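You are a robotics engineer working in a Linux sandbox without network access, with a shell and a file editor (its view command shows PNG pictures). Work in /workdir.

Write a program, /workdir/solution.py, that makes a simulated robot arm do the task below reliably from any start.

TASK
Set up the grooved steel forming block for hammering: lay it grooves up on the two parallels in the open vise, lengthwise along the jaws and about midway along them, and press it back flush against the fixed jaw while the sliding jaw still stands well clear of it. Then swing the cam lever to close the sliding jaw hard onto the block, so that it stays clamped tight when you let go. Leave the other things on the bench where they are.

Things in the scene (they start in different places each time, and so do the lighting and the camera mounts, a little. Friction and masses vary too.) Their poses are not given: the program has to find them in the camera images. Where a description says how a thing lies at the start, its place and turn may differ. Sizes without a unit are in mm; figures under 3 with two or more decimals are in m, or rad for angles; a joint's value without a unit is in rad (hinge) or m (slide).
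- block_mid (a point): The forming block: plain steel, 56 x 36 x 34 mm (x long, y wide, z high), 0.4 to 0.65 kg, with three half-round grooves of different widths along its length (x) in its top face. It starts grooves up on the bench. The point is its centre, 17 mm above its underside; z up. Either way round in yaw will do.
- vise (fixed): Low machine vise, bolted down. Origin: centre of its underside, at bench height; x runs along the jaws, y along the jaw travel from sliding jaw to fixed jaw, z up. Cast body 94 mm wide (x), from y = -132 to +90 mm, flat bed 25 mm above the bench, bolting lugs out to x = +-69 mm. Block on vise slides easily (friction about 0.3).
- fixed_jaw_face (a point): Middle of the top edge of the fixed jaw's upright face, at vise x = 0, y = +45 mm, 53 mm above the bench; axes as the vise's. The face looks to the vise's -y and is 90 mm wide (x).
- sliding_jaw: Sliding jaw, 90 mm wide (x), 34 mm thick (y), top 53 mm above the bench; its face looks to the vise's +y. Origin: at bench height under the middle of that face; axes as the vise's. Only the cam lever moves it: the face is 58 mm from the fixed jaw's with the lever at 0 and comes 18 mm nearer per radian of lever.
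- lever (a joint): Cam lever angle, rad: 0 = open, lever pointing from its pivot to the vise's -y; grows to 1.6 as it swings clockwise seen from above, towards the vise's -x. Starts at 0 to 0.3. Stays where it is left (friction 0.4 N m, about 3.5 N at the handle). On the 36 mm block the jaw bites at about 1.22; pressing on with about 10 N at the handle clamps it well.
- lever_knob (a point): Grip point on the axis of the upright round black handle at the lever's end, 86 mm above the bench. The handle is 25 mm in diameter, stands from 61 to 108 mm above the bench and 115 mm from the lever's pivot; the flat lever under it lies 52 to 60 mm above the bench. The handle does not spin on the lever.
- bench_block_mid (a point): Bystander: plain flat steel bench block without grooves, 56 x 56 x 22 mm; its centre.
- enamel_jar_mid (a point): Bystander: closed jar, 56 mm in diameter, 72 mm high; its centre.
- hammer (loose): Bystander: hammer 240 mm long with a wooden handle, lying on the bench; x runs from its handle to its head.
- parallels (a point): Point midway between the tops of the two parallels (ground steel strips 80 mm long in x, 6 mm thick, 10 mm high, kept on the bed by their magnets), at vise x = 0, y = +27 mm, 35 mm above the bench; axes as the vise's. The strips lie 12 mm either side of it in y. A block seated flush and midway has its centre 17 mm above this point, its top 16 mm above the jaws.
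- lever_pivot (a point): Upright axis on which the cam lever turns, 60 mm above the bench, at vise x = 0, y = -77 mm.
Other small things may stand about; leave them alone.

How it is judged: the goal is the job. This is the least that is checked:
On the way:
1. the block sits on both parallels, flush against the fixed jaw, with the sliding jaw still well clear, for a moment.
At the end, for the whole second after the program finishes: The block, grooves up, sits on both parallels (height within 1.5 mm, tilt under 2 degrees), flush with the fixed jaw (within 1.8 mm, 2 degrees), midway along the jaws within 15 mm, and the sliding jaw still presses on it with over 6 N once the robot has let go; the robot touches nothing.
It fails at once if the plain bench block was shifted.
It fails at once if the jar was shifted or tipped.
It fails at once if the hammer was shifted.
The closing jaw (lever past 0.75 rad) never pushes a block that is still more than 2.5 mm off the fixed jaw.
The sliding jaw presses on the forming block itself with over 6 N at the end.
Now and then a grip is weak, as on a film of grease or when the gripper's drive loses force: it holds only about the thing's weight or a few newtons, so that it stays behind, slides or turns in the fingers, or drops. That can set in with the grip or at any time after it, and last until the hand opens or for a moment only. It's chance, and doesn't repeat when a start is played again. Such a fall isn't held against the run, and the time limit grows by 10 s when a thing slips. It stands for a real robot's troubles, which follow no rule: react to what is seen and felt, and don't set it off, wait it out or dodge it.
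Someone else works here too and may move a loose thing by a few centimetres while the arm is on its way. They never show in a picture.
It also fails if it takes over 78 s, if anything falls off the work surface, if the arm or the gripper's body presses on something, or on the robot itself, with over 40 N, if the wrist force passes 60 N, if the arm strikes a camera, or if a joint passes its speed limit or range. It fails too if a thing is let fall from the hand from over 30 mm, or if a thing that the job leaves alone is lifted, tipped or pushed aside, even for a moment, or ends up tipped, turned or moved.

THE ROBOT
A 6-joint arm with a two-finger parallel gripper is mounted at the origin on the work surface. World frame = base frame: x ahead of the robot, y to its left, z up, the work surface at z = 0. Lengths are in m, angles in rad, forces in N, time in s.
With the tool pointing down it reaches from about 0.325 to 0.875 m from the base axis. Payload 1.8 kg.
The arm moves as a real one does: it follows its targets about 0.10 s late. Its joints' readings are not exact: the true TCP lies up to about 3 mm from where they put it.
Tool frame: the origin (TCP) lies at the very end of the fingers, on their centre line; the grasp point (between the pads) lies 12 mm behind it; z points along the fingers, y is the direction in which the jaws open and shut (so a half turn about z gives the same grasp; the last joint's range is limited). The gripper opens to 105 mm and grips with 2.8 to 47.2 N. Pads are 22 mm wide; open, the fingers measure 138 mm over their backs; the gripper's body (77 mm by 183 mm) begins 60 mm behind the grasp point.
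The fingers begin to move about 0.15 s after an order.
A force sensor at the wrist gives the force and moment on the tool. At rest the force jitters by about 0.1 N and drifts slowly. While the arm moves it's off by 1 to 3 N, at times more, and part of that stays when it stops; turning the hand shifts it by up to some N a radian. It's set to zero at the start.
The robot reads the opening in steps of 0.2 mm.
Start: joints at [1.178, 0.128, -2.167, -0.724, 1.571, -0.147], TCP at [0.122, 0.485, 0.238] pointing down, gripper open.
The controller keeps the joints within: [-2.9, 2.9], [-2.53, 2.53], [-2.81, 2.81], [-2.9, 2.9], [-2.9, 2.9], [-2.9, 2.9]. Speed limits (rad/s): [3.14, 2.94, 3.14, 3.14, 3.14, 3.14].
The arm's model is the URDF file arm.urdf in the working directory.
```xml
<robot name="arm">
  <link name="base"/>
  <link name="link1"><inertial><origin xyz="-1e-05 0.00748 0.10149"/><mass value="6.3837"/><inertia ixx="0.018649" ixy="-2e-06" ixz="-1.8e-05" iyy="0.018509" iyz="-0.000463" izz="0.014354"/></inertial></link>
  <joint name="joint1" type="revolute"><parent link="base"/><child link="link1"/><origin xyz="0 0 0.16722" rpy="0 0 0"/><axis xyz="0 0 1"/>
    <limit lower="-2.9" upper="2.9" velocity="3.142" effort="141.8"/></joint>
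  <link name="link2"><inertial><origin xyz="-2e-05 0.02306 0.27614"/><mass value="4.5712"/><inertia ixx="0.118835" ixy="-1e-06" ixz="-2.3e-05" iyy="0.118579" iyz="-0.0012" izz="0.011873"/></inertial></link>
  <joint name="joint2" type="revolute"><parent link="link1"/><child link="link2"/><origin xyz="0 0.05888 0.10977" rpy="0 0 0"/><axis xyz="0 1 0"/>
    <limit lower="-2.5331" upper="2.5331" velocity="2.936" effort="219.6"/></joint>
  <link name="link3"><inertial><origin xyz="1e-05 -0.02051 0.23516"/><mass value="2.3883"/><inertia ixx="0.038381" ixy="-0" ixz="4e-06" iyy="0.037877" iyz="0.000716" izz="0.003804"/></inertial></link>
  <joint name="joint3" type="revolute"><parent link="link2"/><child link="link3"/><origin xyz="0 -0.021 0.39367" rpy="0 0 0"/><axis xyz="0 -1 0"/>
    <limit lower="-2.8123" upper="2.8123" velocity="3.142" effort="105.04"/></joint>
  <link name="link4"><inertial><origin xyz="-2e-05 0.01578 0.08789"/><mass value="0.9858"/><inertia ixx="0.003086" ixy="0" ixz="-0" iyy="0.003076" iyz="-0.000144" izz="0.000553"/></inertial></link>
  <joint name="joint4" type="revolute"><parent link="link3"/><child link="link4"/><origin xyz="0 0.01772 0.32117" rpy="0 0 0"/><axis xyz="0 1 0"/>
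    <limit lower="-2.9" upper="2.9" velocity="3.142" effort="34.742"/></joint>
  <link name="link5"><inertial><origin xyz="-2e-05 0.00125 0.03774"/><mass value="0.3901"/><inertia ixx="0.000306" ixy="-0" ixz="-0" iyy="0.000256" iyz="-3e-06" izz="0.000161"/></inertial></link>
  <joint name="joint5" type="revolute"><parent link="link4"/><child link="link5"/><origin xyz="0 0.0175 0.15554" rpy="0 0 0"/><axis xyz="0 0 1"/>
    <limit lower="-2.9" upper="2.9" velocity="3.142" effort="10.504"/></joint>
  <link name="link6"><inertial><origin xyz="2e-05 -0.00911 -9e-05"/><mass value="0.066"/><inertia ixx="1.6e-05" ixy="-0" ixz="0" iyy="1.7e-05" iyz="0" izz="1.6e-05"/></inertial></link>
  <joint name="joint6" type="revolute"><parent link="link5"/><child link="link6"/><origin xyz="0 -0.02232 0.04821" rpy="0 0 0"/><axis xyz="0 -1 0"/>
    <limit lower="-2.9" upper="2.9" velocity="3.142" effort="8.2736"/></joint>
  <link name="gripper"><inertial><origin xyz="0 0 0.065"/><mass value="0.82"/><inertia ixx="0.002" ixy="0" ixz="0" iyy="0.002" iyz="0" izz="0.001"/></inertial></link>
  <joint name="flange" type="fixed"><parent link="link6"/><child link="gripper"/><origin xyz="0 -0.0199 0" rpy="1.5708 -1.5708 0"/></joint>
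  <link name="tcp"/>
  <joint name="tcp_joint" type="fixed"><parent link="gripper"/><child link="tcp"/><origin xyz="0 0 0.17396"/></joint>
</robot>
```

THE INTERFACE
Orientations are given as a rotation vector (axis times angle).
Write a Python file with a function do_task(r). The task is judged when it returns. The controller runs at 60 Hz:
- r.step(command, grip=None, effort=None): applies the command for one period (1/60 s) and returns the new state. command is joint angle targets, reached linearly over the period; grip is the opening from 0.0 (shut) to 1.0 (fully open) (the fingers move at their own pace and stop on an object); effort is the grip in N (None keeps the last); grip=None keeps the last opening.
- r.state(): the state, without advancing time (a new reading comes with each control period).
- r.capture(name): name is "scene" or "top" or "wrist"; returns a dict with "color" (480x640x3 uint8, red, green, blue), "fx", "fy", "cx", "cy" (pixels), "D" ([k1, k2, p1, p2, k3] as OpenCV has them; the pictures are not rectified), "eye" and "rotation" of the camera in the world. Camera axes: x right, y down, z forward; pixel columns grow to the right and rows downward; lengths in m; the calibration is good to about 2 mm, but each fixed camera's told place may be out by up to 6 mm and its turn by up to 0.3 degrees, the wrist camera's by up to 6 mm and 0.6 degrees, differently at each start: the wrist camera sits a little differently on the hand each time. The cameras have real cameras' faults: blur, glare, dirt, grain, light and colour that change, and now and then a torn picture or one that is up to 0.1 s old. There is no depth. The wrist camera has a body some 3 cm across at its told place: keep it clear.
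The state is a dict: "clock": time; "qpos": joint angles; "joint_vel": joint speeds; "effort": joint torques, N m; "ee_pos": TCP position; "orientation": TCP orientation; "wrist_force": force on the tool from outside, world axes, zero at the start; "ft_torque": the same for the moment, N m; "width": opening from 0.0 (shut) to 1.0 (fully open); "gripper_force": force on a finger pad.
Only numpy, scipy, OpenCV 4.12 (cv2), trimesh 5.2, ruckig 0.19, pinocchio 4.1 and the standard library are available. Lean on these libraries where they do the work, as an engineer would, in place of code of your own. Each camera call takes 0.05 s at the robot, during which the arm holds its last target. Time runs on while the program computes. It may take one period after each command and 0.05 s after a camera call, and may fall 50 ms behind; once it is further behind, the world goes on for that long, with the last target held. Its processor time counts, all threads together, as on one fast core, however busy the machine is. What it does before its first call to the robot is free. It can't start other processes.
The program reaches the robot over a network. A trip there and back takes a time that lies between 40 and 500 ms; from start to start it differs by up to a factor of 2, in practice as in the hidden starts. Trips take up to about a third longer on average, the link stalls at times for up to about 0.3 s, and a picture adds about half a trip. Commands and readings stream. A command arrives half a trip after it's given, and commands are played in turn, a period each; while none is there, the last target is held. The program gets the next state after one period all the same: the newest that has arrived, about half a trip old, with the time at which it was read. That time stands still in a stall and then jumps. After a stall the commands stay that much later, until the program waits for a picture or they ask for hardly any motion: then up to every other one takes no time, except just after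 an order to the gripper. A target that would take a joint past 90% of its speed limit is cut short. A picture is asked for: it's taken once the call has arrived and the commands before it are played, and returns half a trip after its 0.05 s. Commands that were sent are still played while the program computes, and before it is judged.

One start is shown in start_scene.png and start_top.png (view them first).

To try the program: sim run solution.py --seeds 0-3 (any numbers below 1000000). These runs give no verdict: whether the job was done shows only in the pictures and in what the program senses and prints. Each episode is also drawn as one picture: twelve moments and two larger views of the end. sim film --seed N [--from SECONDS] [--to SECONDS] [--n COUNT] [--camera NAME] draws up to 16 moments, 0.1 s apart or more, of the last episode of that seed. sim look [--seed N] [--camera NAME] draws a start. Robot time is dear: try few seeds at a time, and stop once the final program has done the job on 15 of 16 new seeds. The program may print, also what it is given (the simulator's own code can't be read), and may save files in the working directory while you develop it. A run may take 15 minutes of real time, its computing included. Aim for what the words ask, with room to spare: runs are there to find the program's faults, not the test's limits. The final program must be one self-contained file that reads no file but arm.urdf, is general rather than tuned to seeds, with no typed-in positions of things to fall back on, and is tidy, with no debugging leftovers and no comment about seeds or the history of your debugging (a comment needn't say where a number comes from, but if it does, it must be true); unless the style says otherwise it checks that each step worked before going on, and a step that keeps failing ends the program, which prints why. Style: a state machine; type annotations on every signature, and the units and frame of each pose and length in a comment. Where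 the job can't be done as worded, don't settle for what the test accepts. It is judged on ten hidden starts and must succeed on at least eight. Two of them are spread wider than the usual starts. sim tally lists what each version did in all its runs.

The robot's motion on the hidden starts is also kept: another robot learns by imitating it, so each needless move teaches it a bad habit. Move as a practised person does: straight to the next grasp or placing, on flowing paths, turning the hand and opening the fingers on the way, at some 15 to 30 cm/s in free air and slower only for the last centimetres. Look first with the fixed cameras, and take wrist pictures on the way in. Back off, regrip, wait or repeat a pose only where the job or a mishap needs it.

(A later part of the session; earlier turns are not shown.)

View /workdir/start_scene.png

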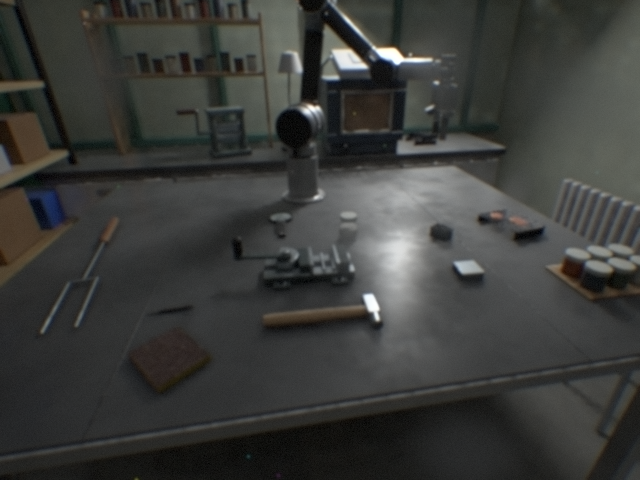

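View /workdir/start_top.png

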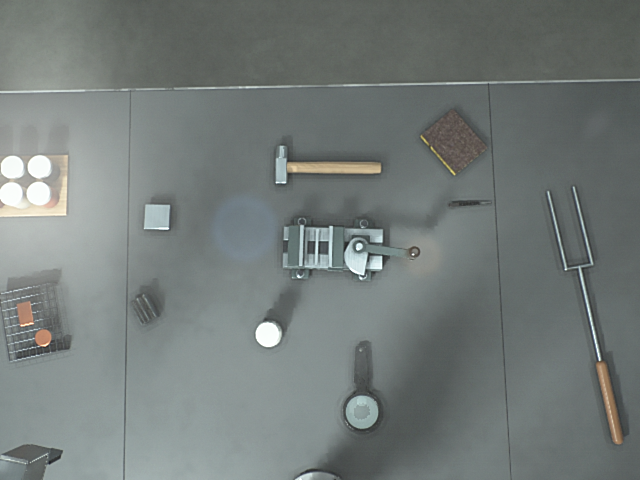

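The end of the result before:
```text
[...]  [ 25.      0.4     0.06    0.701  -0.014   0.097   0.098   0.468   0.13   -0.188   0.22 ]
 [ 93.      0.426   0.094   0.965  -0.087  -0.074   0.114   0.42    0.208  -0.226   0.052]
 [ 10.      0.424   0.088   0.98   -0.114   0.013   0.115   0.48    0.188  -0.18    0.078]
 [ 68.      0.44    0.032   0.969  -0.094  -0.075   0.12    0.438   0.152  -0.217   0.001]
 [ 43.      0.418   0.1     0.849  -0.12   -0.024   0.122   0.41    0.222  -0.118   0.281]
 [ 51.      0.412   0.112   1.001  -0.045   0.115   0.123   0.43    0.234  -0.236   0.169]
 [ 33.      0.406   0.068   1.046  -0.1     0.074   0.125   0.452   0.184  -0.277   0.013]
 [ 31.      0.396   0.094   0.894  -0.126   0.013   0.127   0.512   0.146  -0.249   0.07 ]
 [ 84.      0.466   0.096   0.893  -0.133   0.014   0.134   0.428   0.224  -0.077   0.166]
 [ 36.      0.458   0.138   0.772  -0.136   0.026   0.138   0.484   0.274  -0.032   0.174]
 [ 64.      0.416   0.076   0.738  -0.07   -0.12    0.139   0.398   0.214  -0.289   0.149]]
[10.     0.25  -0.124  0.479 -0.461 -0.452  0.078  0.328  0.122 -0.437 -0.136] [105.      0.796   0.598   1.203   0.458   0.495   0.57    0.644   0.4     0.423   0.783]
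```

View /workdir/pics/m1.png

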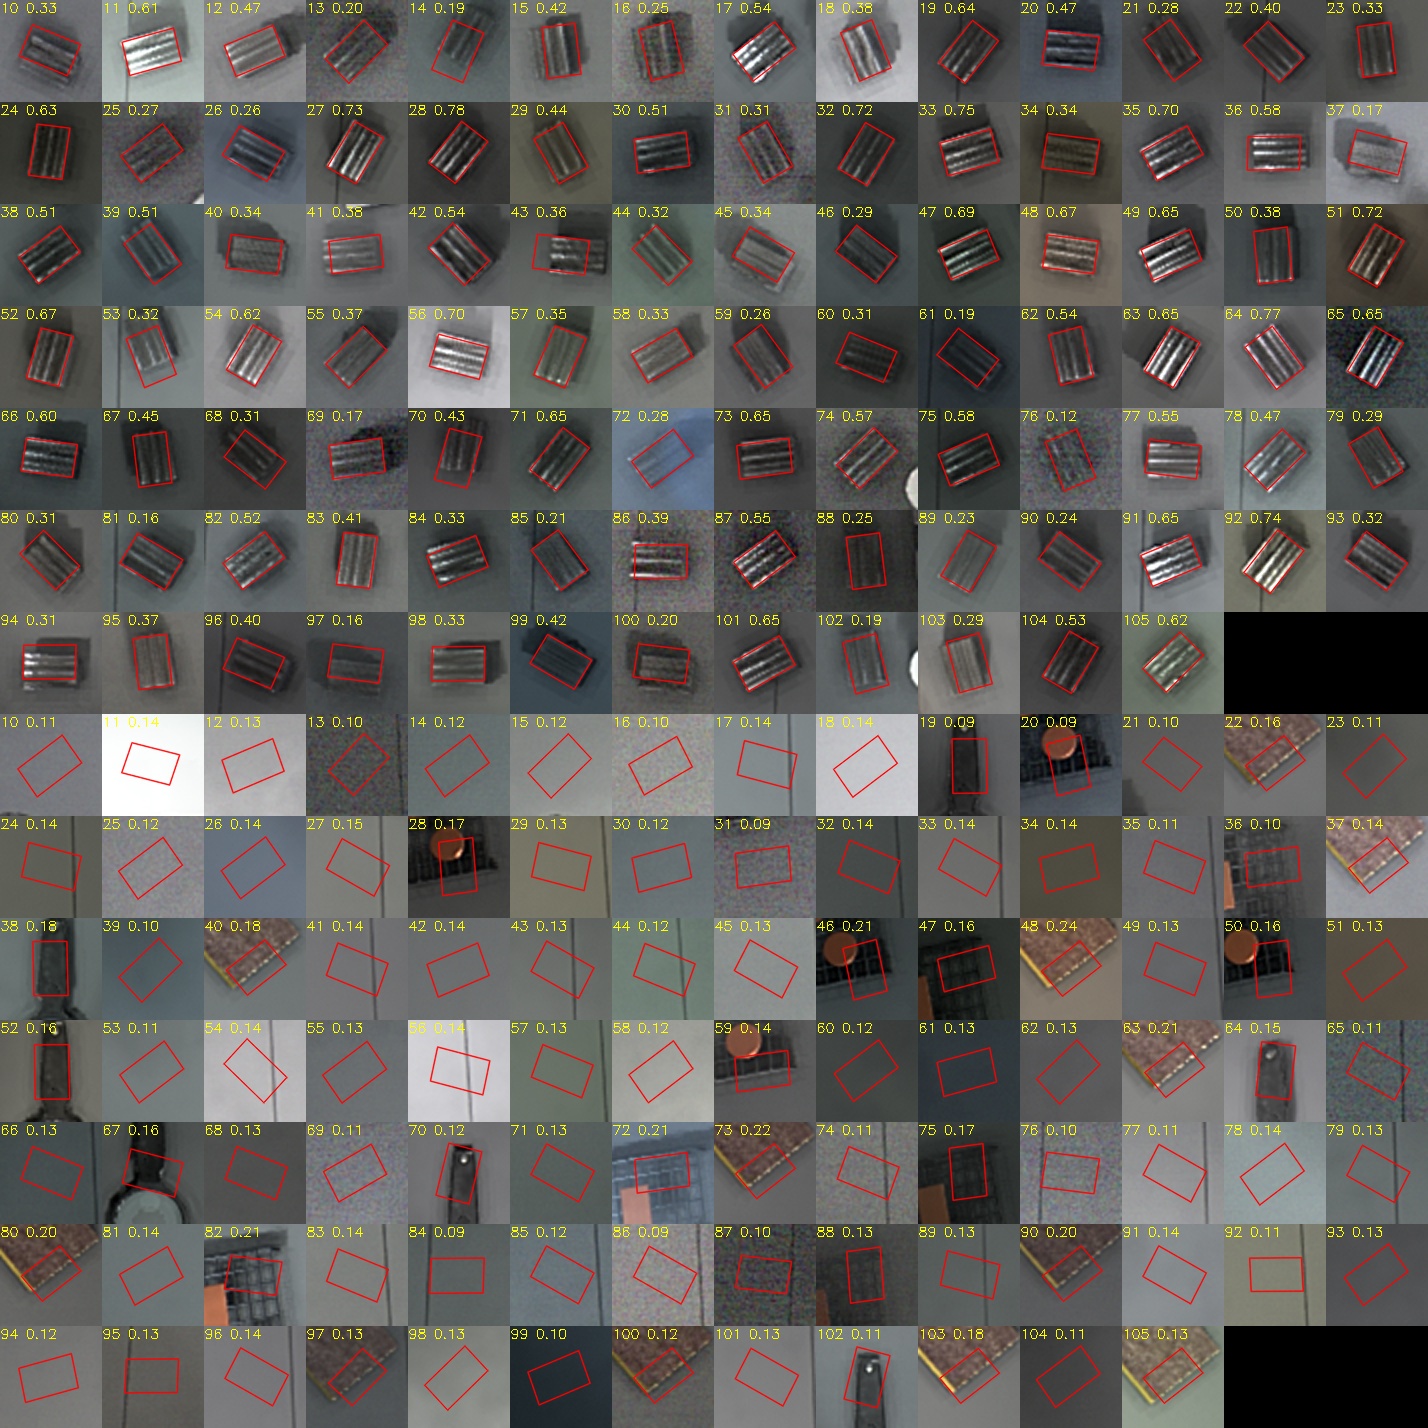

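```bash
cd /workdir; cat > dev/head.py <<'E'
"""Lays the grooved forming block on the parallels of a cam vise and clamps it.

Units: m, rad, N and s, unless a comment says mm. Frames:
  world  the robot's base frame, with the bench at z = 0
  vise   origin under its centre; x along the jaws, y towards the fixed jaw, z up
  block  origin at its centre; x along the grooves, z out of the grooved face
  tool   origin at the fingertips (TCP); y along the opening, z along the fingers
A "pose" is a 4x4 matrix. A "hand" is [x, y, z, yaw, pitch]: the TCP in the world, the heading of
the tool's x axis, and the tool's turn about its own y axis away from pointing straight down.
"""
from __future__ import annotations

from collections import deque
from dataclasses import dataclass
from enum import Enum, auto
from typing import Any, Callable

import cv2
import numpy as np
import pinocchio as pin
from ruckig import InputParameter, Ruckig, Trajectory

Array = np.ndarray
cv2.setNumThreads(1)

MM = 1e-3
PERIOD = 1 / 60                     # s
FULL_OPENING = 0.105                # m
UP = np.array([0.0, 0.0, 1.0])      # world

# The things (m; rad for the lever).
BLOCK_SIZE = np.array([0.056, 0.036, 0.034])    # block frame
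BLOCK_LANDS = (0.0171, 0.0013, -0.0092, -0.017)  # block y of the flats beside the grooves
FIXED_JAW_Y = 0.045                 # vise frame
OPEN_JAW_Y = -0.013                 # vise frame, the sliding jaw's face with the lever at 0
JAW_PER_RAD = 0.018
JAW_TOP = 0.053                     # above the bench
PARALLELS_TOP = 0.035               # above the bench
SEAT = np.array([0.0, 0.027, 0.052])    # vise frame, the seated block's centre
PIVOT_Y = -0.077                    # vise frame
LEVER_LENGTH = 0.115
LEVER_BITE = 1.22
HANDLE_DIAMETER = 0.025
JAR_RADIUS = 0.028
JAR_TOP = 0.072                     # above the bench

# The way of working (m, m/s, N).
BENCH_LOW, BENCH_HIGH = np.array([0.25, -0.40]), np.array([0.86, 0.56])   # world x, y searched
LOOK_Z = 0.095                      # world z of the TCP for close pictures; clears the jar
CARRY_Z = 0.105                     # world z of the TCP with the block in hand
OVER_HANDLE_Z = 0.130               # world z of the TCP that clears the lever's handle
HANDLE_GRIP_Z = 0.078               # world z of the TCP on the handle
TIPS_BELOW_CENTRE = 0.007           # TCP below the held block's centre
FINGER_THICKNESS = 0.0165
FAST, NEAR, CREEP = 0.28, 0.12, 0.014
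BLOCK_GRIP, HANDLE_GRIP = 36.0, 20.0
SEAT_FORCE, FLUSH_FORCE, CLAMP_FORCE = 5.0, 8.0, 14.0
TRIES = 4                           # failures of one step that end the program


E
cat > dev/tail.py <<'E'


def best_cells(score: Array, xy: Array, turn: Array, count: int) -> list[tuple[float, Array]]:
    """The highest separate peaks of a map's score, as (score, [x, y, yaw]; world, m and rad)."""
    places = []
    for _ in range(count):
        cell = np.unravel_index(np.argmax(score), score.shape)
        places.append((float(score[cell]), np.r_[xy[cell], turn[cell]]))
        score = np.where(np.linalg.norm(xy - xy[cell], axis=-1) < 0.04, -np.inf, score)
    return places


def steps(reach: float, count: int) -> Array:
    """`count` offsets from -reach to +reach, in the unit of `reach`."""
    return np.linspace(-reach, reach, count)


def fit_mount(view: View, tool: Array, opening: float) -> tuple[Array, float]:
    """The wrist camera's true pose in its told frame (m), from the fingers in its picture, and the
    share of their edges found. `tool` is the tool's pose (world), `opening` is in m."""
    finger = FINGER_EDGES + [0, opening / 2, 0]
    fingers = apply(np.linalg.inv(view.pose) @ tool, np.concatenate([finger, finger * [1, -1, 1]]))

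    def model(p: Array) -> Array:
        return apply(view.pose @ np.linalg.inv(transform(p[:3], p[3:])), fingers)

    start = view.scan(model, np.zeros(6), [steps(0.008, 21), steps(0.008, 21), steps(0.005, 3)])
    fit, found = view.refine(model, start, np.array([0.004] * 3 + [0.005] * 3))
    return transform(fit[:3], fit[3:]), found


def fit_vise(view: View, vise: Array, lever: float, reach: float) -> tuple[Array, float, float]:
    """The vise's pose (world), the lever's angle (rad) and the share of edges found, from a guess
    that is good to `reach` m."""
    def model(p: Array) -> Array:
        return vise_edges(vise @ planar(p[0], p[1], p[2], p[4]), p[3])

    fit = np.array([0, 0, 0, lever, 0])
    fit = view.scan(model, fit, [steps(reach, 9), steps(reach, 17), steps(0.04, 3)])
    fit = view.scan(model, fit, [steps(0.001, 3), steps(0.001, 3), steps(0.02, 3), steps(0.16, 9)])
    fit, found = view.refine(model, fit, np.array([0.004, 0.004, 0.04, 0.1, 0.002]))
    return vise @ planar(fit[0], fit[1], fit[2], fit[4]), float(fit[3]), found


def fit_block(view: View, guess: Array, spans: list[Array], spread: Array, top_only: bool = False) -> tuple[Array, float]:
    """The block's pose (world) near a guessed one, either way round, and the share of edges found.

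    `spans` (the grid searched) and `spread` (see View.refine) are offsets in the guessed block
    frame: x, y, z (m), then turns about x, y, z (rad)."""
    fits = []
    for turn in (planar(0, 0, 0), planar(0, 0, np.pi)):
        shape = apply(turn, block_edges(guess @ turn, view.pose[:3, 3], top_only))

        def model(p: Array, shape: Array = shape) -> Array:
            return apply(guess @ transform(p[:3], p[3:]), shape)

        fit, found = view.refine(model, view.scan(model, np.zeros(6), spans), spread)
        fits.append((view.support(model(fit)[None])[0], guess @ transform(fit[:3], fit[3:]), found))
    return max(fits, key=lambda each: each[0])[1:]


# ---------------------------------------------------------------------------------------------
# The arm
# ---------------------------------------------------------------------------------------------

def tool_pose(hand: Array) -> Array:
    """The tool's pose (world) for a hand."""
    return planar(hand[0], hand[1], hand[3], hand[2]) @ np.diag([1.0, -1, -1, 1]) @ transform(np.zeros(3), [0, hand[4], 0])


def hand_at(xy: Array, z: float, yaw: float, pitch: float = 0.0) -> Array:
    """The hand with its TCP at xy, z (world, m) and the given yaw and pitch (rad)."""
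    return np.array([xy[0], xy[1], z, yaw, pitch])


def hand_yaw(heading: float, xy: Array, wanted: float) -> float:
    """Of the yaws (world, rad) half a turn apart that open the fingers along `heading` (world,
    rad) at xy (world, m), the one nearest to `wanted` that the last joint reaches with ease."""
    yaws = wrap(heading + np.pi / 2, np.pi) + np.pi * np.arange(-1, 2)
    yaws = yaws[np.abs(yaws - np.arctan2(xy[1], xy[0])) < 2.55]
    return float(yaws[np.argmin(np.abs(yaws - wanted))])


@dataclass
class Leg:
    """A straight piece of a path."""
    to: Array                       # hand at its end
    speed: float = FAST             # m/s
    blend: float = 0.0              # m before its end at which the next leg sets in


def profile(length: float, speed: float) -> Trajectory:
    """A jerk-limited run from rest to rest over `length` m at up to `speed` m/s."""
    ask, run = InputParameter(1), Trajectory(1)
    ask.target_position = [length]
    ask.max_velocity, ask.max_acceleration, ask.max_jerk = [speed], [0.9], [5.0]
    Ruckig(1).calculate(ask, run)
    return run


class Arm:
    """Streams smooth paths to the robot and keeps its latest readings."""

    def __init__(self, robot: Any) -> None:
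        self.model = pin.buildModelFromUrdf("arm.urdf")
        self.data, self.tcp = self.model.createData(), self.model.getFrameId("tcp")
        self.robot, self.state = robot, robot.state()
        self.joints = np.array(self.state["qpos"])                  # commanded, rad
        self.hand = hand_at(self.position, self.position[2], yaw_of(self.tool))     # commanded
        self.grip, self.effort = FULL_OPENING, BLOCK_GRIP           # commanded, m and N
        self.forces = deque([self.state["wrist_force"]], maxlen=12)  # world, N

    @property
    def position(self) -> Array:
        """The TCP as read (world, m)."""
        return np.array(self.state["ee_pos"])

    @property
    def tool(self) -> Array:
        """The tool's pose as read (world)."""
        return transform(self.state["ee_pos"], self.state["orientation"])

    @property
    def opening(self) -> float:
        """The fingers' opening as read (m)."""
        return self.state["width"] * FULL_OPENING

    def force(self, readings: int = 3) -> Array:
        """The force on the tool (world, N), averaged over the last readings."""
        return np.mean(list(self.forces)[-readings:], axis=0)

    def step(self, hand: Array) -> None:
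        """Commands a hand, close to the last one, for one period."""
        goal = pin.SE3(tool_pose(hand))
        for _ in range(2):
            jacobian = pin.computeFrameJacobian(self.model, self.data, self.joints, self.tcp)
            error = pin.log6(pin.updateFramePlacement(self.model, self.data, self.tcp).actInv(goal)).vector
            self.joints = self.joints + np.linalg.solve(jacobian.T @ jacobian + 1e-6 * np.eye(6), jacobian.T @ error)
        self.hand = np.array(hand)
        self.state = self.robot.step(self.joints, self.grip / FULL_OPENING, self.effort)
        self.forces.append(self.state["wrist_force"])

    def hold(self, seconds: float, until: Callable[[], bool] = lambda: False) -> bool:
        """Stays put until a condition holds (True) or the time (s) is up (False)."""
        for _ in range(round(seconds / PERIOD)):
            if until():
                return True
            self.step(self.hand)
        return until()

    def settle(self) -> None:
        """Lets the arm catch up with its last target."""
        self.hold(0.8, lambda: np.linalg.norm(self.position - self.hand[:3]) < 0.004
                  and np.abs(self.state["joint_vel"]).max() < 0.05)

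    def follow(self, path: Callable[[float], Array], duration: float, stop: Callable[[], bool]) -> bool:
        """Plays hands along a path in time (s). Brakes and returns True once `stop` holds."""
        clock, rate, braking = 0.0, 1.0, 0.0
        while clock < duration and rate > 0:
            clock += rate * PERIOD
            before = self.hand
            self.step(path(clock))
            if not braking and stop():
                speed = np.linalg.norm(self.hand[:3] - before[:3]) / PERIOD
                braking = 2.0 * PERIOD / max(speed, 1e-3)       # 2 m/s^2
            rate -= braking
        return braking > 0

    def move(self, legs: list[Leg], stop: Callable[[], bool] = lambda: False,
             hand_of: Callable[[Array], Array] = lambda hand: hand) -> bool:
        """Runs through overlapping legs without halting between them; True if `stop` ended it."""
        origin, start, begin, runs = self.hand, self.hand, 0.0, []
        for leg in legs:
            change = leg.to - start
            length = max(np.linalg.norm(change[:3]), 0.2 * np.abs(change[3:]).max(), 1e-5)
            run = profile(length, leg.speed)
            runs.append((begin, run, change / length))
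            begin += next((t for t in np.arange(0, run.duration, PERIOD)
                           if run.at_time(t)[0][0] >= length - leg.blend), run.duration)
            start = leg.to

        def path(clock: float) -> Array:
            return hand_of(origin + sum(way * run.at_time(min(max(clock - t, 0.0), run.duration))[0][0]
                                        for t, run, way in runs))

        return self.follow(path, max(t + run.duration for t, run, _ in runs), stop)

    def close(self, effort: float) -> float:
        """Shuts the fingers with an effort (N) and returns the opening (m) at which they stop."""
        self.grip, self.effort = 0.0, effort
        start, recent = self.opening, deque(maxlen=4)

        def stopped() -> bool:
            recent.append(self.opening)
            return len(recent) == 4 and np.ptp(recent) < 0.0003 and (
                self.state["gripper_force"] > 0.6 * effort or self.opening < start - 0.004)

        self.hold(1.5, stopped)
        return self.opening

    def release(self, opening: float) -> None:
        """Opens the fingers to `opening` m and waits until they are clear of what they held."""
        clear = min(self.opening + 0.006, opening - 0.002)
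        self.grip = opening
        self.hold(1.5, lambda: self.opening > clear)


# ---------------------------------------------------------------------------------------------
# The job
# ---------------------------------------------------------------------------------------------

class State(Enum):
    SURVEY = auto()
    SIGHT_BLOCK = auto()
    GRASP = auto()
    CARRY = auto()
    SEAT = auto()
    CHECK_SEAT = auto()
    GRASP_HANDLE = auto()
    CLAMP = auto()
    CHECK_CLAMP = auto()
    DONE = auto()


class Setback(Exception):
    """A step didn't work; the job goes on from another state."""

    def __init__(self, why: str, resume: State) -> None:
        super().__init__(why)
        self.resume = resume


class Job:
    """The state machine. Each state's method does one step, checks it and names the next."""

    def __init__(self, robot: Any) -> None:
        self.robot, self.arm = robot, Arm(robot)
        self.home = self.arm.hand                   # hand that leaves the top camera's view free
        self.mount: Array | None = None             # wrist camera's true pose in its told frame
        self.vise, self.lever = np.eye(4), 0.0      # pose (world); rad
        self.block = np.eye(4)                      # pose (world)
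        self.held = np.eye(4)                       # the block's pose in the tool frame
        self.jar = np.zeros(2)                      # world x, y (m)

    def run(self) -> None:
        """Steps through the states until the job is done or one step has failed too often."""
        state, failures = State.SURVEY, dict.fromkeys(State, 0)
        while state is not State.DONE:
            try:
                state = getattr(self, state.name.lower())()
            except Setback as setback:
                failures[state] += 1
                print(f"{self.arm.state['clock']:.1f} s, {state.name}: {setback}")
                if failures[state] >= TRIES:
                    print(f"Giving up: {state.name} failed {TRIES} times.")
                    return
                state = setback.resume
        print("The block is seated and clamped.")

    def look(self) -> View:
        """A wrist picture taken at rest, with the fingers and the hand masked out."""
        self.arm.settle()
        view = View(self.robot.capture("wrist"), self.mount)
        self.arm.step(self.arm.hand)
        for side in (1, -1):
            finger = (FINGER_CORNERS + [0, self.arm.opening / 2, 0]) * [1, side, 1]
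            view.hide(apply(self.arm.tool, finger))
        view.hide(apply(self.arm.tool, HAND_CORNERS))
        return view

    def vise_yaw(self) -> float:
        """The hand's yaw (world, rad) that holds the block along the jaws, camera over the fixed jaw."""
        return hand_yaw(yaw_of(self.vise), self.vise[:2, 3], wrap(yaw_of(self.vise) + np.pi / 2))

    def survey(self) -> State:
        """Finds the vise, the block and the jar from above, and the wrist camera's place on the hand."""
        if self.mount is None:
            mount, found = fit_mount(View(self.robot.capture("wrist")), self.arm.tool, self.arm.opening)
            print('mount', mount[:3, 3] * 1e3, found)  #DBG
            if found < 0.5:
                raise Setback("the fingers don't show in the wrist picture", State.SURVEY)
            self.mount = mount
        view = View(self.robot.capture("top"))
        guess = Map(view, BENCH_LOW, BENCH_HIGH, 0.045, 0.005).find_vise()
        self.vise, self.lever, found = fit_vise(view, guess, 0.15, 0.006)
        if found < 0.6:
            raise Setback("the vise doesn't show in the top picture", State.SURVEY)
        self.vise[2, 3] = 0.0
        self.jar = Map(view, BENCH_LOW, BENCH_HIGH - [0, 0.08], JAR_TOP, 0.003).find_jar()
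        view.hide(apply(self.vise, VISE_CORNERS))
        places = Map(view, BENCH_LOW, BENCH_HIGH, BLOCK_SIZE[2], 0.002).find_grooves(3)
        self.block = planar(*places[0][1], BLOCK_SIZE[2] / 2)
        print('top', self.vise[:2, 3], yaw_of(self.vise), self.lever, found, places[0], places[1][0], self.jar)  #DBG
        return State.SIGHT_BLOCK

    def grasp_opening(self) -> float:
        """The opening (m) for the block: roomy, but clear of a jar that stands off one of its ends."""
        along, across, _ = np.abs(apply(np.linalg.inv(self.block), [*self.jar, 0]))
        room = along - JAR_RADIUS - FINGER_THICKNESS - 0.006 if across < JAR_RADIUS + 0.017 else np.inf
        return float(np.clip(2 * room, BLOCK_SIZE[0] + 0.007, BLOCK_SIZE[0] + 0.022))

    def sight_block(self) -> State:
        """Goes over the block and takes its pose from the wrist camera, in case it was moved too."""
        arm, xy = self.arm, self.block[:2, 3]
        arm.grip = self.grasp_opening()
        arm.move([Leg(hand_at(xy, LOOK_Z, hand_yaw(yaw_of(self.block), xy, self.vise_yaw())))])
        view = self.look()
        score, place = Map(view, xy - 0.11, xy + 0.11, BLOCK_SIZE[2], 0.0015).find_grooves(1)[0]
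        none = np.zeros(1)
        block, found = fit_block(view, planar(*place, BLOCK_SIZE[2] / 2),
                                 [steps(0.008, 9), steps(0.003, 9), none, none, none, steps(0.08, 9)],
                                 np.array([0.004, 0.003, 0.002, 0.003, 0.003, 0.05]))
        print('block', score, found, (block[:3, 3] - self.block[:3, 3]) * 1e3, wrap(yaw_of(block) - yaw_of(self.block), np.pi))  #DBG
        if found < 0.5:
            raise Setback("the block doesn't show in the wrist picture", State.SIGHT_BLOCK)
        self.block = block
        return State.GRASP

    def grasp(self) -> State:
        """Takes the block by its ends, which leaves its long sides free for the jaws."""
        arm, xy = self.arm, self.block[:2, 3]
        yaw = hand_yaw(yaw_of(self.block), xy, arm.hand[3])
        goal = hand_at(xy, BLOCK_SIZE[2] / 2 - TIPS_BELOW_CENTRE, yaw)
        arm.grip, free = self.grasp_opening(), arm.force(12)
        if arm.move([Leg(hand_at(xy, LOOK_Z - 0.015, yaw), NEAR, 0.012), Leg(goal, NEAR)],
                    lambda: (arm.force() - free)[2] > 9):
            raise Setback("the fingers struck something on the way down", State.SIGHT_BLOCK)
        arm.hold(0.5, lambda: arm.position[2] < goal[2] + 0.012)
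        width = arm.close(BLOCK_GRIP)
        if abs(width - BLOCK_SIZE[0]) > 0.003:
            arm.release(self.grasp_opening())
            raise Setback(f"the fingers shut to {width / MM:.0f} mm, not on the block's ends", State.SIGHT_BLOCK)
        self.held = transform([0, 0, -TIPS_BELOW_CENTRE], [np.pi, 0, 0]) @ planar(0, 0, np.pi / 2)
        return State.CARRY

    def block_lost(self) -> bool:
        """Whether the fingers have shut further than the block allows."""
        return self.arm.opening < BLOCK_SIZE[0] - 0.005

    def landing(self) -> Array:
        """Where the block's centre is set down (world, m): a little short of the fixed jaw."""
        play = FIXED_JAW_Y - OPEN_JAW_Y - JAW_PER_RAD * self.lever - BLOCK_SIZE[1]
        return apply(self.vise, SEAT - [0, min(0.0055, play / 2), 0])

    def carry(self) -> State:
        """Brings the block over the vise, then measures the vise and how the block sits in the hand."""
        arm = self.arm
        lift = hand_at(arm.hand, CARRY_Z, arm.hand[3])
        over = hand_at(self.landing(), CARRY_Z, self.vise_yaw())
        if arm.move([Leg(lift, 0.22, 0.035), Leg(over)], self.block_lost):
            raise Setback("the block slipped out of the fingers", State.SIGHT_BLOCK)
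        view = self.look()
        none = np.zeros(1)
        block, found = fit_block(view, arm.tool @ self.held,
                                 [none, steps(0.006, 13), np.linspace(-0.016, 0.004, 21), steps(0.1, 3)],
                                 np.array([0.001, 0.004, 0.004, 0.05, 0.005, 0.005]))
        held = np.linalg.inv(arm.tool) @ block
        print('held', found, held[:3, 3] * 1e3, held[:3, 2], held[:3, 0])  #DBG
        self.held = held
        view.hide(apply(block, 1.1 * BLOCK_CORNERS))
        vise, lever, found = fit_vise(view, self.vise, self.lever, 0.014)
        print('vise', found, (vise - self.vise)[:3, 3] * 1e3, yaw_of(vise) - yaw_of(self.vise), lever)  #DBG
        if found < 0.5:
            raise Setback("the vise doesn't show in the wrist picture", State.CARRY)
        self.vise = vise
        return State.SEAT

    def seat(self) -> State:
        """Lowers the block onto the parallels and presses it back against the fixed jaw."""
        arm, yaw, back = self.arm, self.vise_yaw(), self.vise[:3, 1]
        offset = tool_pose(hand_at(np.zeros(2), 0, yaw))[:3, :3] @ self.held[:3, 3]     # world, m
        tcp, free = self.landing() - offset, arm.force(12)
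        touched = arm.move([Leg(hand_at(tcp, arm.hand[2] - 0.015, yaw), NEAR, 0.012),
                            Leg(hand_at(tcp, tcp[2] + 0.007, yaw), NEAR, 0.002),
                            Leg(hand_at(tcp, tcp[2] - 0.008, yaw), CREEP)],
                           lambda: (arm.force() - free)[2] > SEAT_FORCE)
        print('down', touched, arm.state['clock'], (arm.position - tcp) * 1e3, (arm.hand[:3] - tcp) * 1e3)  #DBG
        arm.move([Leg(hand_at(arm.hand, arm.position[2] - 0.0005, yaw), NEAR)])
        pressed = arm.move([Leg(arm.hand + np.r_[0.014 * back, 0, 0], CREEP)],
                           lambda: (free - arm.force()) @ back > FLUSH_FORCE)
        print('back', pressed, arm.state['clock'], (arm.position - tcp) @ back * 1e3, (arm.hand[:3] - tcp) @ back * 1e3)  #DBG
        arm.hold(0.25)
        arm.release(BLOCK_SIZE[0] + 0.022)
        return State.CHECK_SEAT

    def check_seat(self) -> State:
        """Rises from the block and looks whether it lies flush before the jaw is closed."""
        arm = self.arm
        arm.move([Leg(hand_at(arm.hand, LOOK_Z, arm.hand[3]), 0.2)])
        view, none = self.look(), np.zeros(1)
        block, found = fit_block(view, self.vise @ planar(SEAT[0], SEAT[1], 0, SEAT[2]),
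                                 [steps(0.008, 9), steps(0.010, 31), none, none, none, steps(0.04, 3)],
                                 np.array([0.004, 0.003, 0.001, 0.01, 0.005, 0.04]), top_only=True)
        view.hide(apply(block, 1.05 * BLOCK_CORNERS + [0, 0, 0.002]))
        vise, lever, vise_found = fit_vise(view, self.vise, self.lever, 0.004)
        seated = np.linalg.inv(vise) @ block
        print('seated', found, vise_found, (seated[:3, 3] - SEAT) * 1e3, yaw_of(seated), seated[:3, 2], (vise - self.vise)[:3, 3] * 1e3, lever)  #DBG
        return State.GRASP_HANDLE

    def on_handle(self, lever: float, z: float) -> Array:
        """The hand at world height z (m) on the handle's axis, for a lever angle (rad)."""
        xy = apply(self.vise @ planar(0, PIVOT_Y, -lever), [0, -LEVER_LENGTH, 0])
        return hand_at(xy, z, self.vise_yaw() - lever)

    def grasp_handle(self) -> State:
        """Takes the lever's handle from above, one finger ahead of it and one behind."""
        arm = self.arm
        arm.grip, free = HANDLE_DIAMETER + 0.035, arm.force(12)
        goal = self.on_handle(self.lever, HANDLE_GRIP_Z)
        if arm.move([Leg(hand_at(arm.hand, OVER_HANDLE_Z, arm.hand[3]), FAST, 1.0),
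                     Leg(self.on_handle(self.lever, OVER_HANDLE_Z), FAST, 0.025), Leg(goal, NEAR)],
                    lambda: (arm.force() - free)[2] > 12):
            raise Setback("the fingers struck something on the way to the handle", State.GRASP_HANDLE)
        width = arm.close(HANDLE_GRIP)
        print('handle', width, arm.state['clock'], arm.force() - free)  #DBG
        return State.CLAMP

    def clamp(self) -> State:
        """Swings the lever until the jaw bites, and presses on."""
        arm, free, first = self.arm, self.arm.force(12), self.arm.hand[3]

        def angle(yaw: float) -> float:
            return self.vise_yaw() - yaw

        def push() -> float:
            return float((arm.force() - free) @ (self.vise @ planar(0, 0, -angle(arm.hand[3])))[:3, 0])

        tight = arm.move([Leg(self.on_handle(LEVER_BITE - 0.06, HANDLE_GRIP_Z), 0.25, 0.003),
                          Leg(self.on_handle(LEVER_BITE + 0.2, HANDLE_GRIP_Z), 0.025)],
                         lambda: push() > CLAMP_FORCE, lambda hand: self.on_handle(angle(hand[3]), HANDLE_GRIP_Z))
        arm.hold(0.3)
        print('clamp', tight, arm.state['clock'], angle(arm.hand[3]), push(), arm.opening)  #DBG
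        arm.release(HANDLE_DIAMETER + 0.035)
        self.lever = angle(arm.hand[3])
        return State.CHECK_CLAMP

    def check_clamp(self) -> State:
        """Lifts the hand off the handle and looks whether the lever has stayed."""
        arm = self.arm
        arm.move([Leg(hand_at(arm.hand, OVER_HANDLE_Z + 0.01, arm.hand[3]), 0.2)])
        vise, lever, found = fit_vise(self.look(), self.vise, self.lever, 0.006)
        print('end', found, lever, (vise - self.vise)[:3, 3] * 1e3)  #DBG
        return State.DONE


def do_task(r: Any) -> None:
    """Does the job on the robot `r`."""
    Job(r).run()
E
python3 - <<'E'
v=open('dev/vis.py').read().split('#BEGIN\n')[1].split('#END')[0]
v=v[:v.index('class Map:')]
v=v.replace('''        base = model(start)
        slopes = np.stack([(model(start + step) - base) / 1e-4 for step in 1e-4 * np.eye(len(start))])
        return start + grid[np.argmax(self.support(base + np.tensordot(grid, slopes, 1)))]
''','''        grid = np.pad(grid, ((0, 0), (0, len(start) - len(spans))))
        base = self.project(model(start))
        slopes = np.stack([self.project(model(start + step)) - base for step in 1e-4 * np.eye(len(start))]) / 1e-4
        return start + grid[np.argmax(self.support(base + np.tensordot(grid, slopes, 1)))]
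''').replace('''each set of world edges (m, n, 2, 3; m)."""
        size, shown = self.strength(self.project(pieces))''','''each set of line pieces (m, n, 2, 2; pixels)."""
        size, shown = self.strength(pieces)''')
v=v.replace('''        start, span = pieces[:, :, 0], pieces[:, :, 1] - pieces[:, :, 0]
        spots = [start + share * span for share in (0.1, 0.3, 0.5, 0.7, 0.9)]
        du, dv = (sum(cv2.remap(image, spot, None, cv2.INTER_LINEAR) for spot in spots)
                  for image in (self.du, self.dv))
        across = (du * span[..., 1:] - dv * span[..., :1])
        size = np.sqrt(np.mean(across ** 2, axis=-1) / (np.sum(span ** 2, axis=-1) + 1e-6)) / len(spots)
''','''        start, span = pieces[:, :, 0].copy(), pieces[:, :, 1] - pieces[:, :, 0]
        spots = [start + share * span for share in (0.1, 0.3, 0.5, 0.7, 0.9)]
        du, dv = (sum(cv2.remap(image, spot, None, cv2.INTER_LINEAR) for spot in spots)
                  for image in (self.du, self.dv))
        across = du * span[..., 1:] - dv * span[..., :1]
        size = np.sqrt(np.einsum("...i,...i", across, across) / (3 * np.einsum("...i,...i", span, span) + 1e-6)) / len(spots)
''')
v=v.replace('''BLOCK_END_EDGES = edges(along_y(27.7, -18, 18, 16), 6)
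''','''BLOCK_END_EDGES = edges(along_y(27.7, -18, 18, 16), 5)
BLOCK_SIDE_EDGES = edges([(-28, 18, -17, 28, 18, -17), (-28, 18, -17, -28, 18, 17), (28, 18, -17, 28, 18, 17)], 11)
''').replace('''

def vise_edges(''','''# Outlines for masking, m: block frame, vise frame, and tool frame (+y finger, hand).
BLOCK_CORNERS = corners((-28, 28), (-18, 18), (-17, 17))
VISE_CORNERS = corners((-72, 72), (-200, 95), (0, 53))
FINGER_CORNERS = corners((-12, 13), (-1, 18), (-72, 1))
HAND_CORNERS = corners((-30, 13), (-90, 90), (-72, -68))


def block_edges(block: Array, eye: Array, top_only: bool) -> Array:
    """The edges (block frame, m) of the block at a pose (world) that show from `eye` (world, m)."""
    side = apply(np.linalg.inv(block), eye)[1]
    shown = [BLOCK_TOP_EDGES, BLOCK_END_EDGES]
    if not top_only and abs(side) > BLOCK_SIZE[1]:
        shown.append(BLOCK_SIDE_EDGES * [1, np.sign(side), 1])
    return np.concatenate(shown)


def vise_edges(''').replace('''# Vise frame, m. The sliding''','''def corners(xs: tuple[float, float], ys: tuple[float, float], zs: tuple[float, float]) -> Array:
    """The corners (8, 3; m) of a box with these limits (mm, a thing's own frame)."""
    return np.array([(x, y, z) for x in xs for y in ys for z in zs]) * MM


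# Vise frame, m. The sliding''')
v+='''class Map:
    """A view redrawn as seen from straight above, for coarse searches."""

    def __init__(self, view: View, low: Array, high: Array, z: float, cell: float) -> None:
        """Covers low to high (world x, y; m) in the plane at height z (m), in cells of `cell` m."""
        self.cell, self.floor = cell, view.floor
        x, y = np.meshgrid(np.arange(low[0], high[0], cell), np.arange(low[1], high[1], cell))
        self.xy = np.stack([x, y], axis=-1)
        pixels = view.project(np.stack([x, y, np.full_like(x, z)], axis=-1)).astype(np.float32)
        self.image = cv2.remap(view.image, pixels, None, cv2.INTER_LINEAR, borderMode=cv2.BORDER_REPLICATE)
        self.gray = self.image.mean(axis=-1)
        self.shown = cv2.remap(view.hidden, pixels, None, cv2.INTER_NEAREST, borderValue=1) < 0.5
        dx, dy = (cv2.Sobel(self.gray, -1, *order, scale=1 / 8) for order in ((1, 0), (0, 1)))
        energy = dx * dx + dy * dy
        # Cosine and sine of twice the direction of the line through each cell, times its strength.
        self.lines = np.dstack([dy * dy - dx * dx, -2 * dx * dy]) / (energy + (2 * self.floor) ** 2)[..., None]

    def cells(self, mm: float) -> int:
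        """A length (mm) as a number of cells."""
        return round(mm * MM / self.cell)

    def mean(self, image: Array, across_mm: float, down_mm: float) -> Array:
        """An image of this map's scale averaged over a box (mm)."""
        return cv2.blur(image, (self.cells(across_mm) | 1, self.cells(down_mm) | 1))

    def find_vise(self) -> Array:
        """The pose (world) at which the vise's edges best match the map's lines."""
        model = vise_edges(np.eye(4), 0.15)
        spots = np.linspace(model[:, 0], model[:, 1], 7)[1::2].reshape(-1, 3)
        span = np.tile(model[:, 1] - model[:, 0], (3, 1))
        size = [cv2.getOptimalDFTSize(side + self.cells(200)) for side in self.gray.shape]
        spectrum = fft2(self.lines[..., 0] + 1j * self.lines[..., 1], size)
        best = (-np.inf, np.eye(4))
        for yaw in np.radians(np.arange(-180, 180, 5)):
            cells = np.rint(apply(planar(0, 0, yaw), spots)[:, :2] / self.cell).astype(int)
            pattern = np.zeros(size, np.complex64)
            np.add.at(pattern, (cells[:, 1], cells[:, 0]), np.exp(2j * (np.arctan2(span[:, 1], span[:, 0]) + yaw)))
            score = ifft2(spectrum * fft2(pattern).conj()).real[:self.gray.shape[0], :self.gray.shape[1]]
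            if score.max() > best[0]:
                best = (score.max(), planar(*self.xy[np.unravel_index(np.argmax(score), score.shape)], yaw))
        return best[1]

    def find_jar(self) -> Array:
        """The middle (world x, y; m) of the brightest disc of the jar's size."""
        reach = np.arange(-self.cells(42), self.cells(42) + 1) * self.cell
        radius = np.hypot(*np.meshgrid(reach, reach))
        lid, ring = radius < JAR_RADIUS - 0.003, np.abs(radius - JAR_RADIUS - 0.008) < 0.005
        score = cv2.filter2D(self.gray, -1, lid / lid.sum() - ring / ring.sum())
        return self.xy[np.unravel_index(np.argmax(score), score.shape)]

    def unlike_block(self) -> Array:
        """A penalty for places that are coloured, cluttered, or brighter than the bench all over."""
        coarse = cv2.resize(self.image, None, fx=1 / self.cells(8), fy=1 / self.cells(8), interpolation=cv2.INTER_AREA)
        bench = cv2.medianBlur(np.uint8(coarse * 45), 25).astype(np.float32) / 45
        excess = self.image - cv2.resize(bench, self.gray.shape[::-1])
        tint = np.abs(self.mean(excess[..., 0] - excess[..., 2], 30, 30))
        bright = cv2.erode(excess.mean(axis=-1), np.ones((self.cells(10),) * 2))
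        busy = np.linalg.norm(self.lines, axis=-1) * self.shown
        clutter = (self.mean(busy, 110, 110) * 110 ** 2 - self.mean(busy, 70, 70) * 70 ** 2) / (110 ** 2 - 70 ** 2)
        return 3 * np.maximum(tint - 0.1, 0) + 0.6 * clutter + 2 * self.mean(np.clip(bright - 0.03, 0, 0.2), 44, 44)

    def groove_score(self, gray: Array) -> Array:
        """How much each cell of a turned map looks like the middle of a block lying along the rows:
        four bright lands at the right spacing that end together."""
        def shifted(image: Array, mm: float, axis: int) -> Array:
            return np.roll(image, self.cells(mm), axis)

        rows = self.mean(gray, 24, 0)
        ridge = np.maximum(rows - np.maximum(shifted(rows, 4, 0), shifted(rows, -4, 0)), 0)
        ridge /= ridge + 1.5 * self.floor
        ridge = (ridge + cv2.dilate(ridge, np.ones((3, 1)))) / 2
        land = (np.minimum(shifted(ridge, 14, 1), shifted(ridge, -14, 1))
                - 0.35 * (shifted(ridge, 44, 1) + shifted(ridge, -44, 1)))
        ways = []
        for way in (1, -1):
            a, b, c, d = (shifted(land, way * y / MM, 0) for y in BLOCK_LANDS)
            ways.append(0.15 * (a + b + c + d) + 0.4 * np.minimum(b, np.maximum(c, np.minimum(a, d))))
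        ends = np.abs(cv2.Sobel(self.mean(gray, 0, 32), -1, 1, 0, ksize=1))
        ends /= ends + 3 * self.floor
        return np.maximum(*ways) + 0.15 * (shifted(ends, 28, 1) + shifted(ends, -28, 1)) - 0.3 * self.mean(ends, 40, 0)

    def find_grooves(self, count: int) -> list[tuple[float, Array]]:
        """The likeliest places of the grooved face, as (score, [x, y, yaw]; world, m and rad)."""
        height, width = self.gray.shape
        best, turn = np.full((height, width), -np.inf, np.float32), np.zeros((height, width))
        for degrees in np.arange(0, 180, 7.5):
            warp = cv2.getRotationMatrix2D((width / 2, height / 2), degrees, 1)
            size = (np.abs(warp[:, :2]) @ [width, height]).astype(int)
            warp[:, 2] += (size - [width, height]) / 2
            score = self.groove_score(cv2.warpAffine(self.gray, warp, size, borderMode=cv2.BORDER_REPLICATE))
            score = cv2.warpAffine(score, warp, (width, height), flags=cv2.WARP_INVERSE_MAP | cv2.INTER_LINEAR)
            turn[score > best] = np.radians(degrees)
            best = np.maximum(best, score)
        inside = cv2.erode(np.uint8(self.shown), np.ones((self.cells(30),) * 2), borderValue=0)
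        return best_cells(np.where(inside, best - self.unlike_block(), -np.inf), self.xy, turn, count)
'''
h=open('dev/head.py').read().replace("Trajectory\n\nArray","Trajectory\nfrom scipy.fft import fft2, ifft2\n\nArray")
t=open('dev/tail.py').read().replace("view.support(model(fit)[None])","view.support(view.project(model(fit))[None])")
open('dev/src.py','w').write(h+v+t)
E
cat > dev/rec.py <<'E'

import pickle as _pk, os as _os, traceback as _tb, hashlib as _hl
np.set_printoptions(precision=3,suppress=True,linewidth=200)
class _Rec:
    def __init__(s,r): s.r=r; s.log=[]; s.pics=[]; s.last=None; s.tag=''
    def state(s): s.last=s.r.state(); return s.last
    def step(s,q,g=None,e=None):
        s.last=s.r.step(q,g,e); s.log.append((s.tag,s.job.arm.hand.copy(),g,s.last)); return s.last
    def capture(s,n):
        c=s.r.capture(n); j=s.job
        s.pics.append((s.tag,n,c,s.last,{k:(v.copy() if hasattr(v,'copy') else v) for k,v in vars(j).items() if k not in('robot','arm')})); return c
def do_task(r):
    R=_Rec(r); j=R.job=Job(R); T=[]
    for st in State:
        n=st.name.lower()
        if hasattr(j,n):
            def w(f=getattr(j,n),n=n): R.tag=n; T.append('%s %.1f'%(n,R.last['clock'])); return f()
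            setattr(j,n,w)
    #HOOK
    try: j.run()
    except BaseException: print(_tb.format_exc()); raise
    finally:
        k=len(_os.listdir('/workdir/rec')); print('rec',k,' | '.join(T))
        _pk.dump((R.log,R.pics),open('/workdir/rec/%d.pkl'%k,'wb'))
E
mkdir -p rec; cat > dev/go.sh <<'E'
cd /workdir; grep -v '#DBG' dev/src.py > solution.py; cat dev/src.py dev/rec.py > dev/run.py; sim run dev/run.py --seeds $1
E
bash dev/go.sh 0-1
```

```text
seed 0: stopped at 1.82 s: the arm or the gripper's body pressed on something with over 40 N (1.82 s, 0.23 s of it while the program computed)
  peaks (forces smoothed over 0.04 s; joint_speed as a share of its limit): {'wrist_N': 48.16, 'joint_speed': 0.9}
  printed:
    Traceback (most recent call last):
      File "/workdir/dev/run.py", line 811, in do_task
        try: j.run()
             ~~~~~^^
      File "/workdir/dev/run.py", line 593, in run
        state = getattr(self, state.name.lower())()
      File "/workdir/dev/run.py", line 808, in w
        def w(f=getattr(j,n),n=n): R.tag=n; T.append('%s %.1f'%(n,R.last['clock'])); return f()
                                                                                            ~^^
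      File "/workdir/dev/run.py", line 649, in sight_block
        arm.move([Leg(hand_at(xy, LOOK_Z, hand_yaw(yaw_of(self.block), xy, self.vise_yaw())))])
        ~~~~~~~~^^^^^^^^^^^^^^^^^^^^^^^^^^^^^^^^^^^^^^^^^^^^^^^^^^^^^^^^^^^^^^^^^^^^^^^^^^^^^^^
      File "/workdir/dev/run.py", line 529, in move
        return self.follow(path, max(t + run.duration for t, run, _ in runs), stop)
               ~~~~~~~~~~~^^^^^^^^^^^^^^^^^^^^^^^^^^^^^^^^^^^^^^^^^^^^^^^^^^^^^^^^^
      File "/workdir/dev/run.py", line 505, in follow
        self.step(path(clock))
        ~~~~~~~~~^^^^^^^^^^^^^
      File "/workdir/dev/run.py", line 483, in step
        self.state = self.robot.step(self.joints, self.grip / FULL_OPENING, self.effort)
                     ~~~~~~~~~~~~~~~^^^^^^^^^^^^^^^^^^^^^^^^^^^^^^^^^^^^^^^^^^^^^^^^^^^^
      File "/workdir/dev/run.py", line 799, in step
        s.last=s.r.step(q,g,e); s.log.append((s.tag,s.job.arm.hand.copy(),g,s.last)); return s.last
               ~~~~~~~~^^^^^^^
    Over: ended
    
    During handling of the above exception, another exception occurred:
    
    Traceback (most recent call last):
      File "/workdir/dev/run.py", line 815, in do_task
        _pk.dump((R.log,R.pics),open('/workdir/rec/%d.pkl'%k,'wb'))
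        ~~~~~~~~^^^^^^^^^^^^^^^^^^^^^^^^^^^^^^^^^^^^^^^^^^^^^^^^^^^
    AttributeError: Can't get local object 'do_task.<locals>.w'
    mount [-2.529 -3.664  0.884] 0.9
    top [ 0.635 -0.027] -0.27820747291093484 0.004909539454539477 0.9347826086956522 (0.26105815172195435, array([0.468, 0.426, 0.393])) 0.18434102833271027 [0.433 0.059]
    Traceback (most recent call last):
      File "/workdir/dev/run.py", line 811, in do_task
        try: j.run()
             ~~~~~^^
      File "/workdir/dev/run.py", line 593, in run
        state = getattr(self, state.name.lower())()
      File "/workdir/dev/run.py", line 808, in w
        def w(f=getattr(j,n),n=n): R.tag=n; T.append('%s %.1f'%(n,R.last['clock'])); return f()
                                                                                            ~^^
      File "/workdir/dev/run.py", line 649, in sight_block
        arm.move([Leg(hand_at(xy, LOOK_Z, hand_yaw(yaw_of(self.block), xy, self.vise_yaw())))])
        ~~~~~~~~^^^^^^^^^^^^^^^^^^^^^^^^^^^^^^^^^^^^^^^^^^^^^^^^^^^^^^^^^^^^^^^^^^^^^^^^^^^^^^^
      File "/workdir/dev/run.py", line 529, in move
        return self.follow(path, max(t + run.duration for t, run, _ in runs), stop)
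               ~~~~~~~~~~~^^^^^^^^^^^^^^^^^^^^^^^^^^^^^^^^^^^^^^^^^^^^^^^^^^^^^^^^^
      File "/workdir/dev/run.py", line 505, in follow
        self.step(path(clock))
        ~~~~~~~~~^^^^^^^^^^^^^
      File "/workdir/dev/run.py", line 483, in step
        self.state = self.robot.step(self.joints, self.grip / FULL_OPENING, self.effort)
                     ~~~~~~~~~~~~~~~^^^^^^^^^^^^^^^^^^^^^^^^^^^^^^^^^^^^^^^^^^^^^^^^^^^^
      File "/workdir/dev/run.py", line 799, in step
        s.last=s.r.step(q,g,e); s.log.append((s.tag,s.job.arm.hand.copy(),g,s.last)); return s.last
               ~~~~~~~~^^^^^^^
    Over: ended
    
    rec 1 survey 0.0 | sight_block 0.0
seed 1: stopped at 1.58 s: the arm or the gripper's body pressed on something with over 40 N (arm forearm on table_c0) (1.58 s, 0.22 s of it while the program computed)
  peaks (forces smoothed over 0.04 s; joint_speed as a share of its limit): {'wrist_N': 24.93, 'joint_speed': 0.91}
  printed:
    Traceback (most recent call last):
      File "/workdir/dev/run.py", line 811, in do_task
        try: j.run()
             ~~~~~^^
      File "/workdir/dev/run.py", line 593, in run
        state = getattr(self, state.name.lower())()
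      File "/workdir/dev/run.py", line 808, in w
        def w(f=getattr(j,n),n=n): R.tag=n; T.append('%s %.1f'%(n,R.last['clock'])); return f()
                                                                                            ~^^
      File "/workdir/dev/run.py", line 649, in sight_block
        arm.move([Leg(hand_at(xy, LOOK_Z, hand_yaw(yaw_of(self.block), xy, self.vise_yaw())))])
        ~~~~~~~~^^^^^^^^^^^^^^^^^^^^^^^^^^^^^^^^^^^^^^^^^^^^^^^^^^^^^^^^^^^^^^^^^^^^^^^^^^^^^^^
      File "/workdir/dev/run.py", line 529, in move
        return self.follow(path, max(t + run.duration for t, run, _ in runs), stop)
               ~~~~~~~~~~~^^^^^^^^^^^^^^^^^^^^^^^^^^^^^^^^^^^^^^^^^^^^^^^^^^^^^^^^^
      File "/workdir/dev/run.py", line 505, in follow
        self.step(path(clock))
        ~~~~~~~~~^^^^^^^^^^^^^
      File "/workdir/dev/run.py", line 483, in step
        self.state = self.robot.step(self.joints, self.grip / FULL_OPENING, self.effort)
                     ~~~~~~~~~~~~~~~^^^^^^^^^^^^^^^^^^^^^^^^^^^^^^^^^^^^^^^^^^^^^^^^^^^^
      File "/workdir/dev/run.py", line 799, in step
        s.last=s.r.step(q,g,e); s.log.append((s.tag,s.job.arm.hand.copy(),g,s.last)); return s.last
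               ~~~~~~~~^^^^^^^
    Over: ended
    
    During handling of the above exception, another exception occurred:
    
    Traceback (most recent call last):
      File "/workdir/dev/run.py", line 815, in do_task
        _pk.dump((R.log,R.pics),open('/workdir/rec/%d.pkl'%k,'wb'))
        ~~~~~~~~^^^^^^^^^^^^^^^^^^^^^^^^^^^^^^^^^^^^^^^^^^^^^^^^^^^
    AttributeError: Can't get local object 'do_task.<locals>.w'
    mount [ 3.598 -3.144  1.515] 0.9
    top [0.605 0.1  ] 0.22444836286225553 0.2357575799108663 0.9130434782608695 (0.39364948868751526, array([0.458, 0.224, 0.785])) 0.18464556336402893 [0.433 0.068]
    Traceback (most recent call last):
      File "/workdir/dev/run.py", line 811, in do_task
        try: j.run()
             ~~~~~^^
      File "/workdir/dev/run.py", line 593, in run
        state = getattr(self, state.name.lower())()
      File "/workdir/dev/run.py", line 808, in w
        def w(f=getattr(j,n),n=n): R.tag=n; T.append('%s %.1f'%(n,R.last['clock'])); return f()
                                                                                            ~^^
      File "/workdir/dev/run.py", line 649, in sight_block
        arm.move([Leg(hand_at(xy, LOOK_Z, hand_yaw(yaw_of(self.block), xy, self.vise_yaw())))])
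        ~~~~~~~~^^^^^^^^^^^^^^^^^^^^^^^^^^^^^^^^^^^^^^^^^^^^^^^^^^^^^^^^^^^^^^^^^^^^^^^^^^^^^^^
      File "/workdir/dev/run.py", line 529, in move
        return self.follow(path, max(t + run.duration for t, run, _ in runs), stop)
               ~~~~~~~~~~~^^^^^^^^^^^^^^^^^^^^^^^^^^^^^^^^^^^^^^^^^^^^^^^^^^^^^^^^^
      File "/workdir/dev/run.py", line 505, in follow
        self.step(path(clock))
        ~~~~~~~~~^^^^^^^^^^^^^
      File "/workdir/dev/run.py", line 483, in step
        self.state = self.robot.step(self.joints, self.grip / FULL_OPENING, self.effort)
                     ~~~~~~~~~~~~~~~^^^^^^^^^^^^^^^^^^^^^^^^^^^^^^^^^^^^^^^^^^^^^^^^^^^^
      File "/workdir/dev/run.py", line 799, in step
        s.last=s.r.step(q,g,e); s.log.append((s.tag,s.job.arm.hand.copy(),g,s.last)); return s.last
               ~~~~~~~~^^^^^^^
    Over: ended
    
    rec 0 survey 0.0 | sight_block 0.0
seed 0 drawn, picture: /workdir/pics/film_6_0.png
seed 1 drawn, picture: /workdir/pics/film_6_1.png
2 run
```

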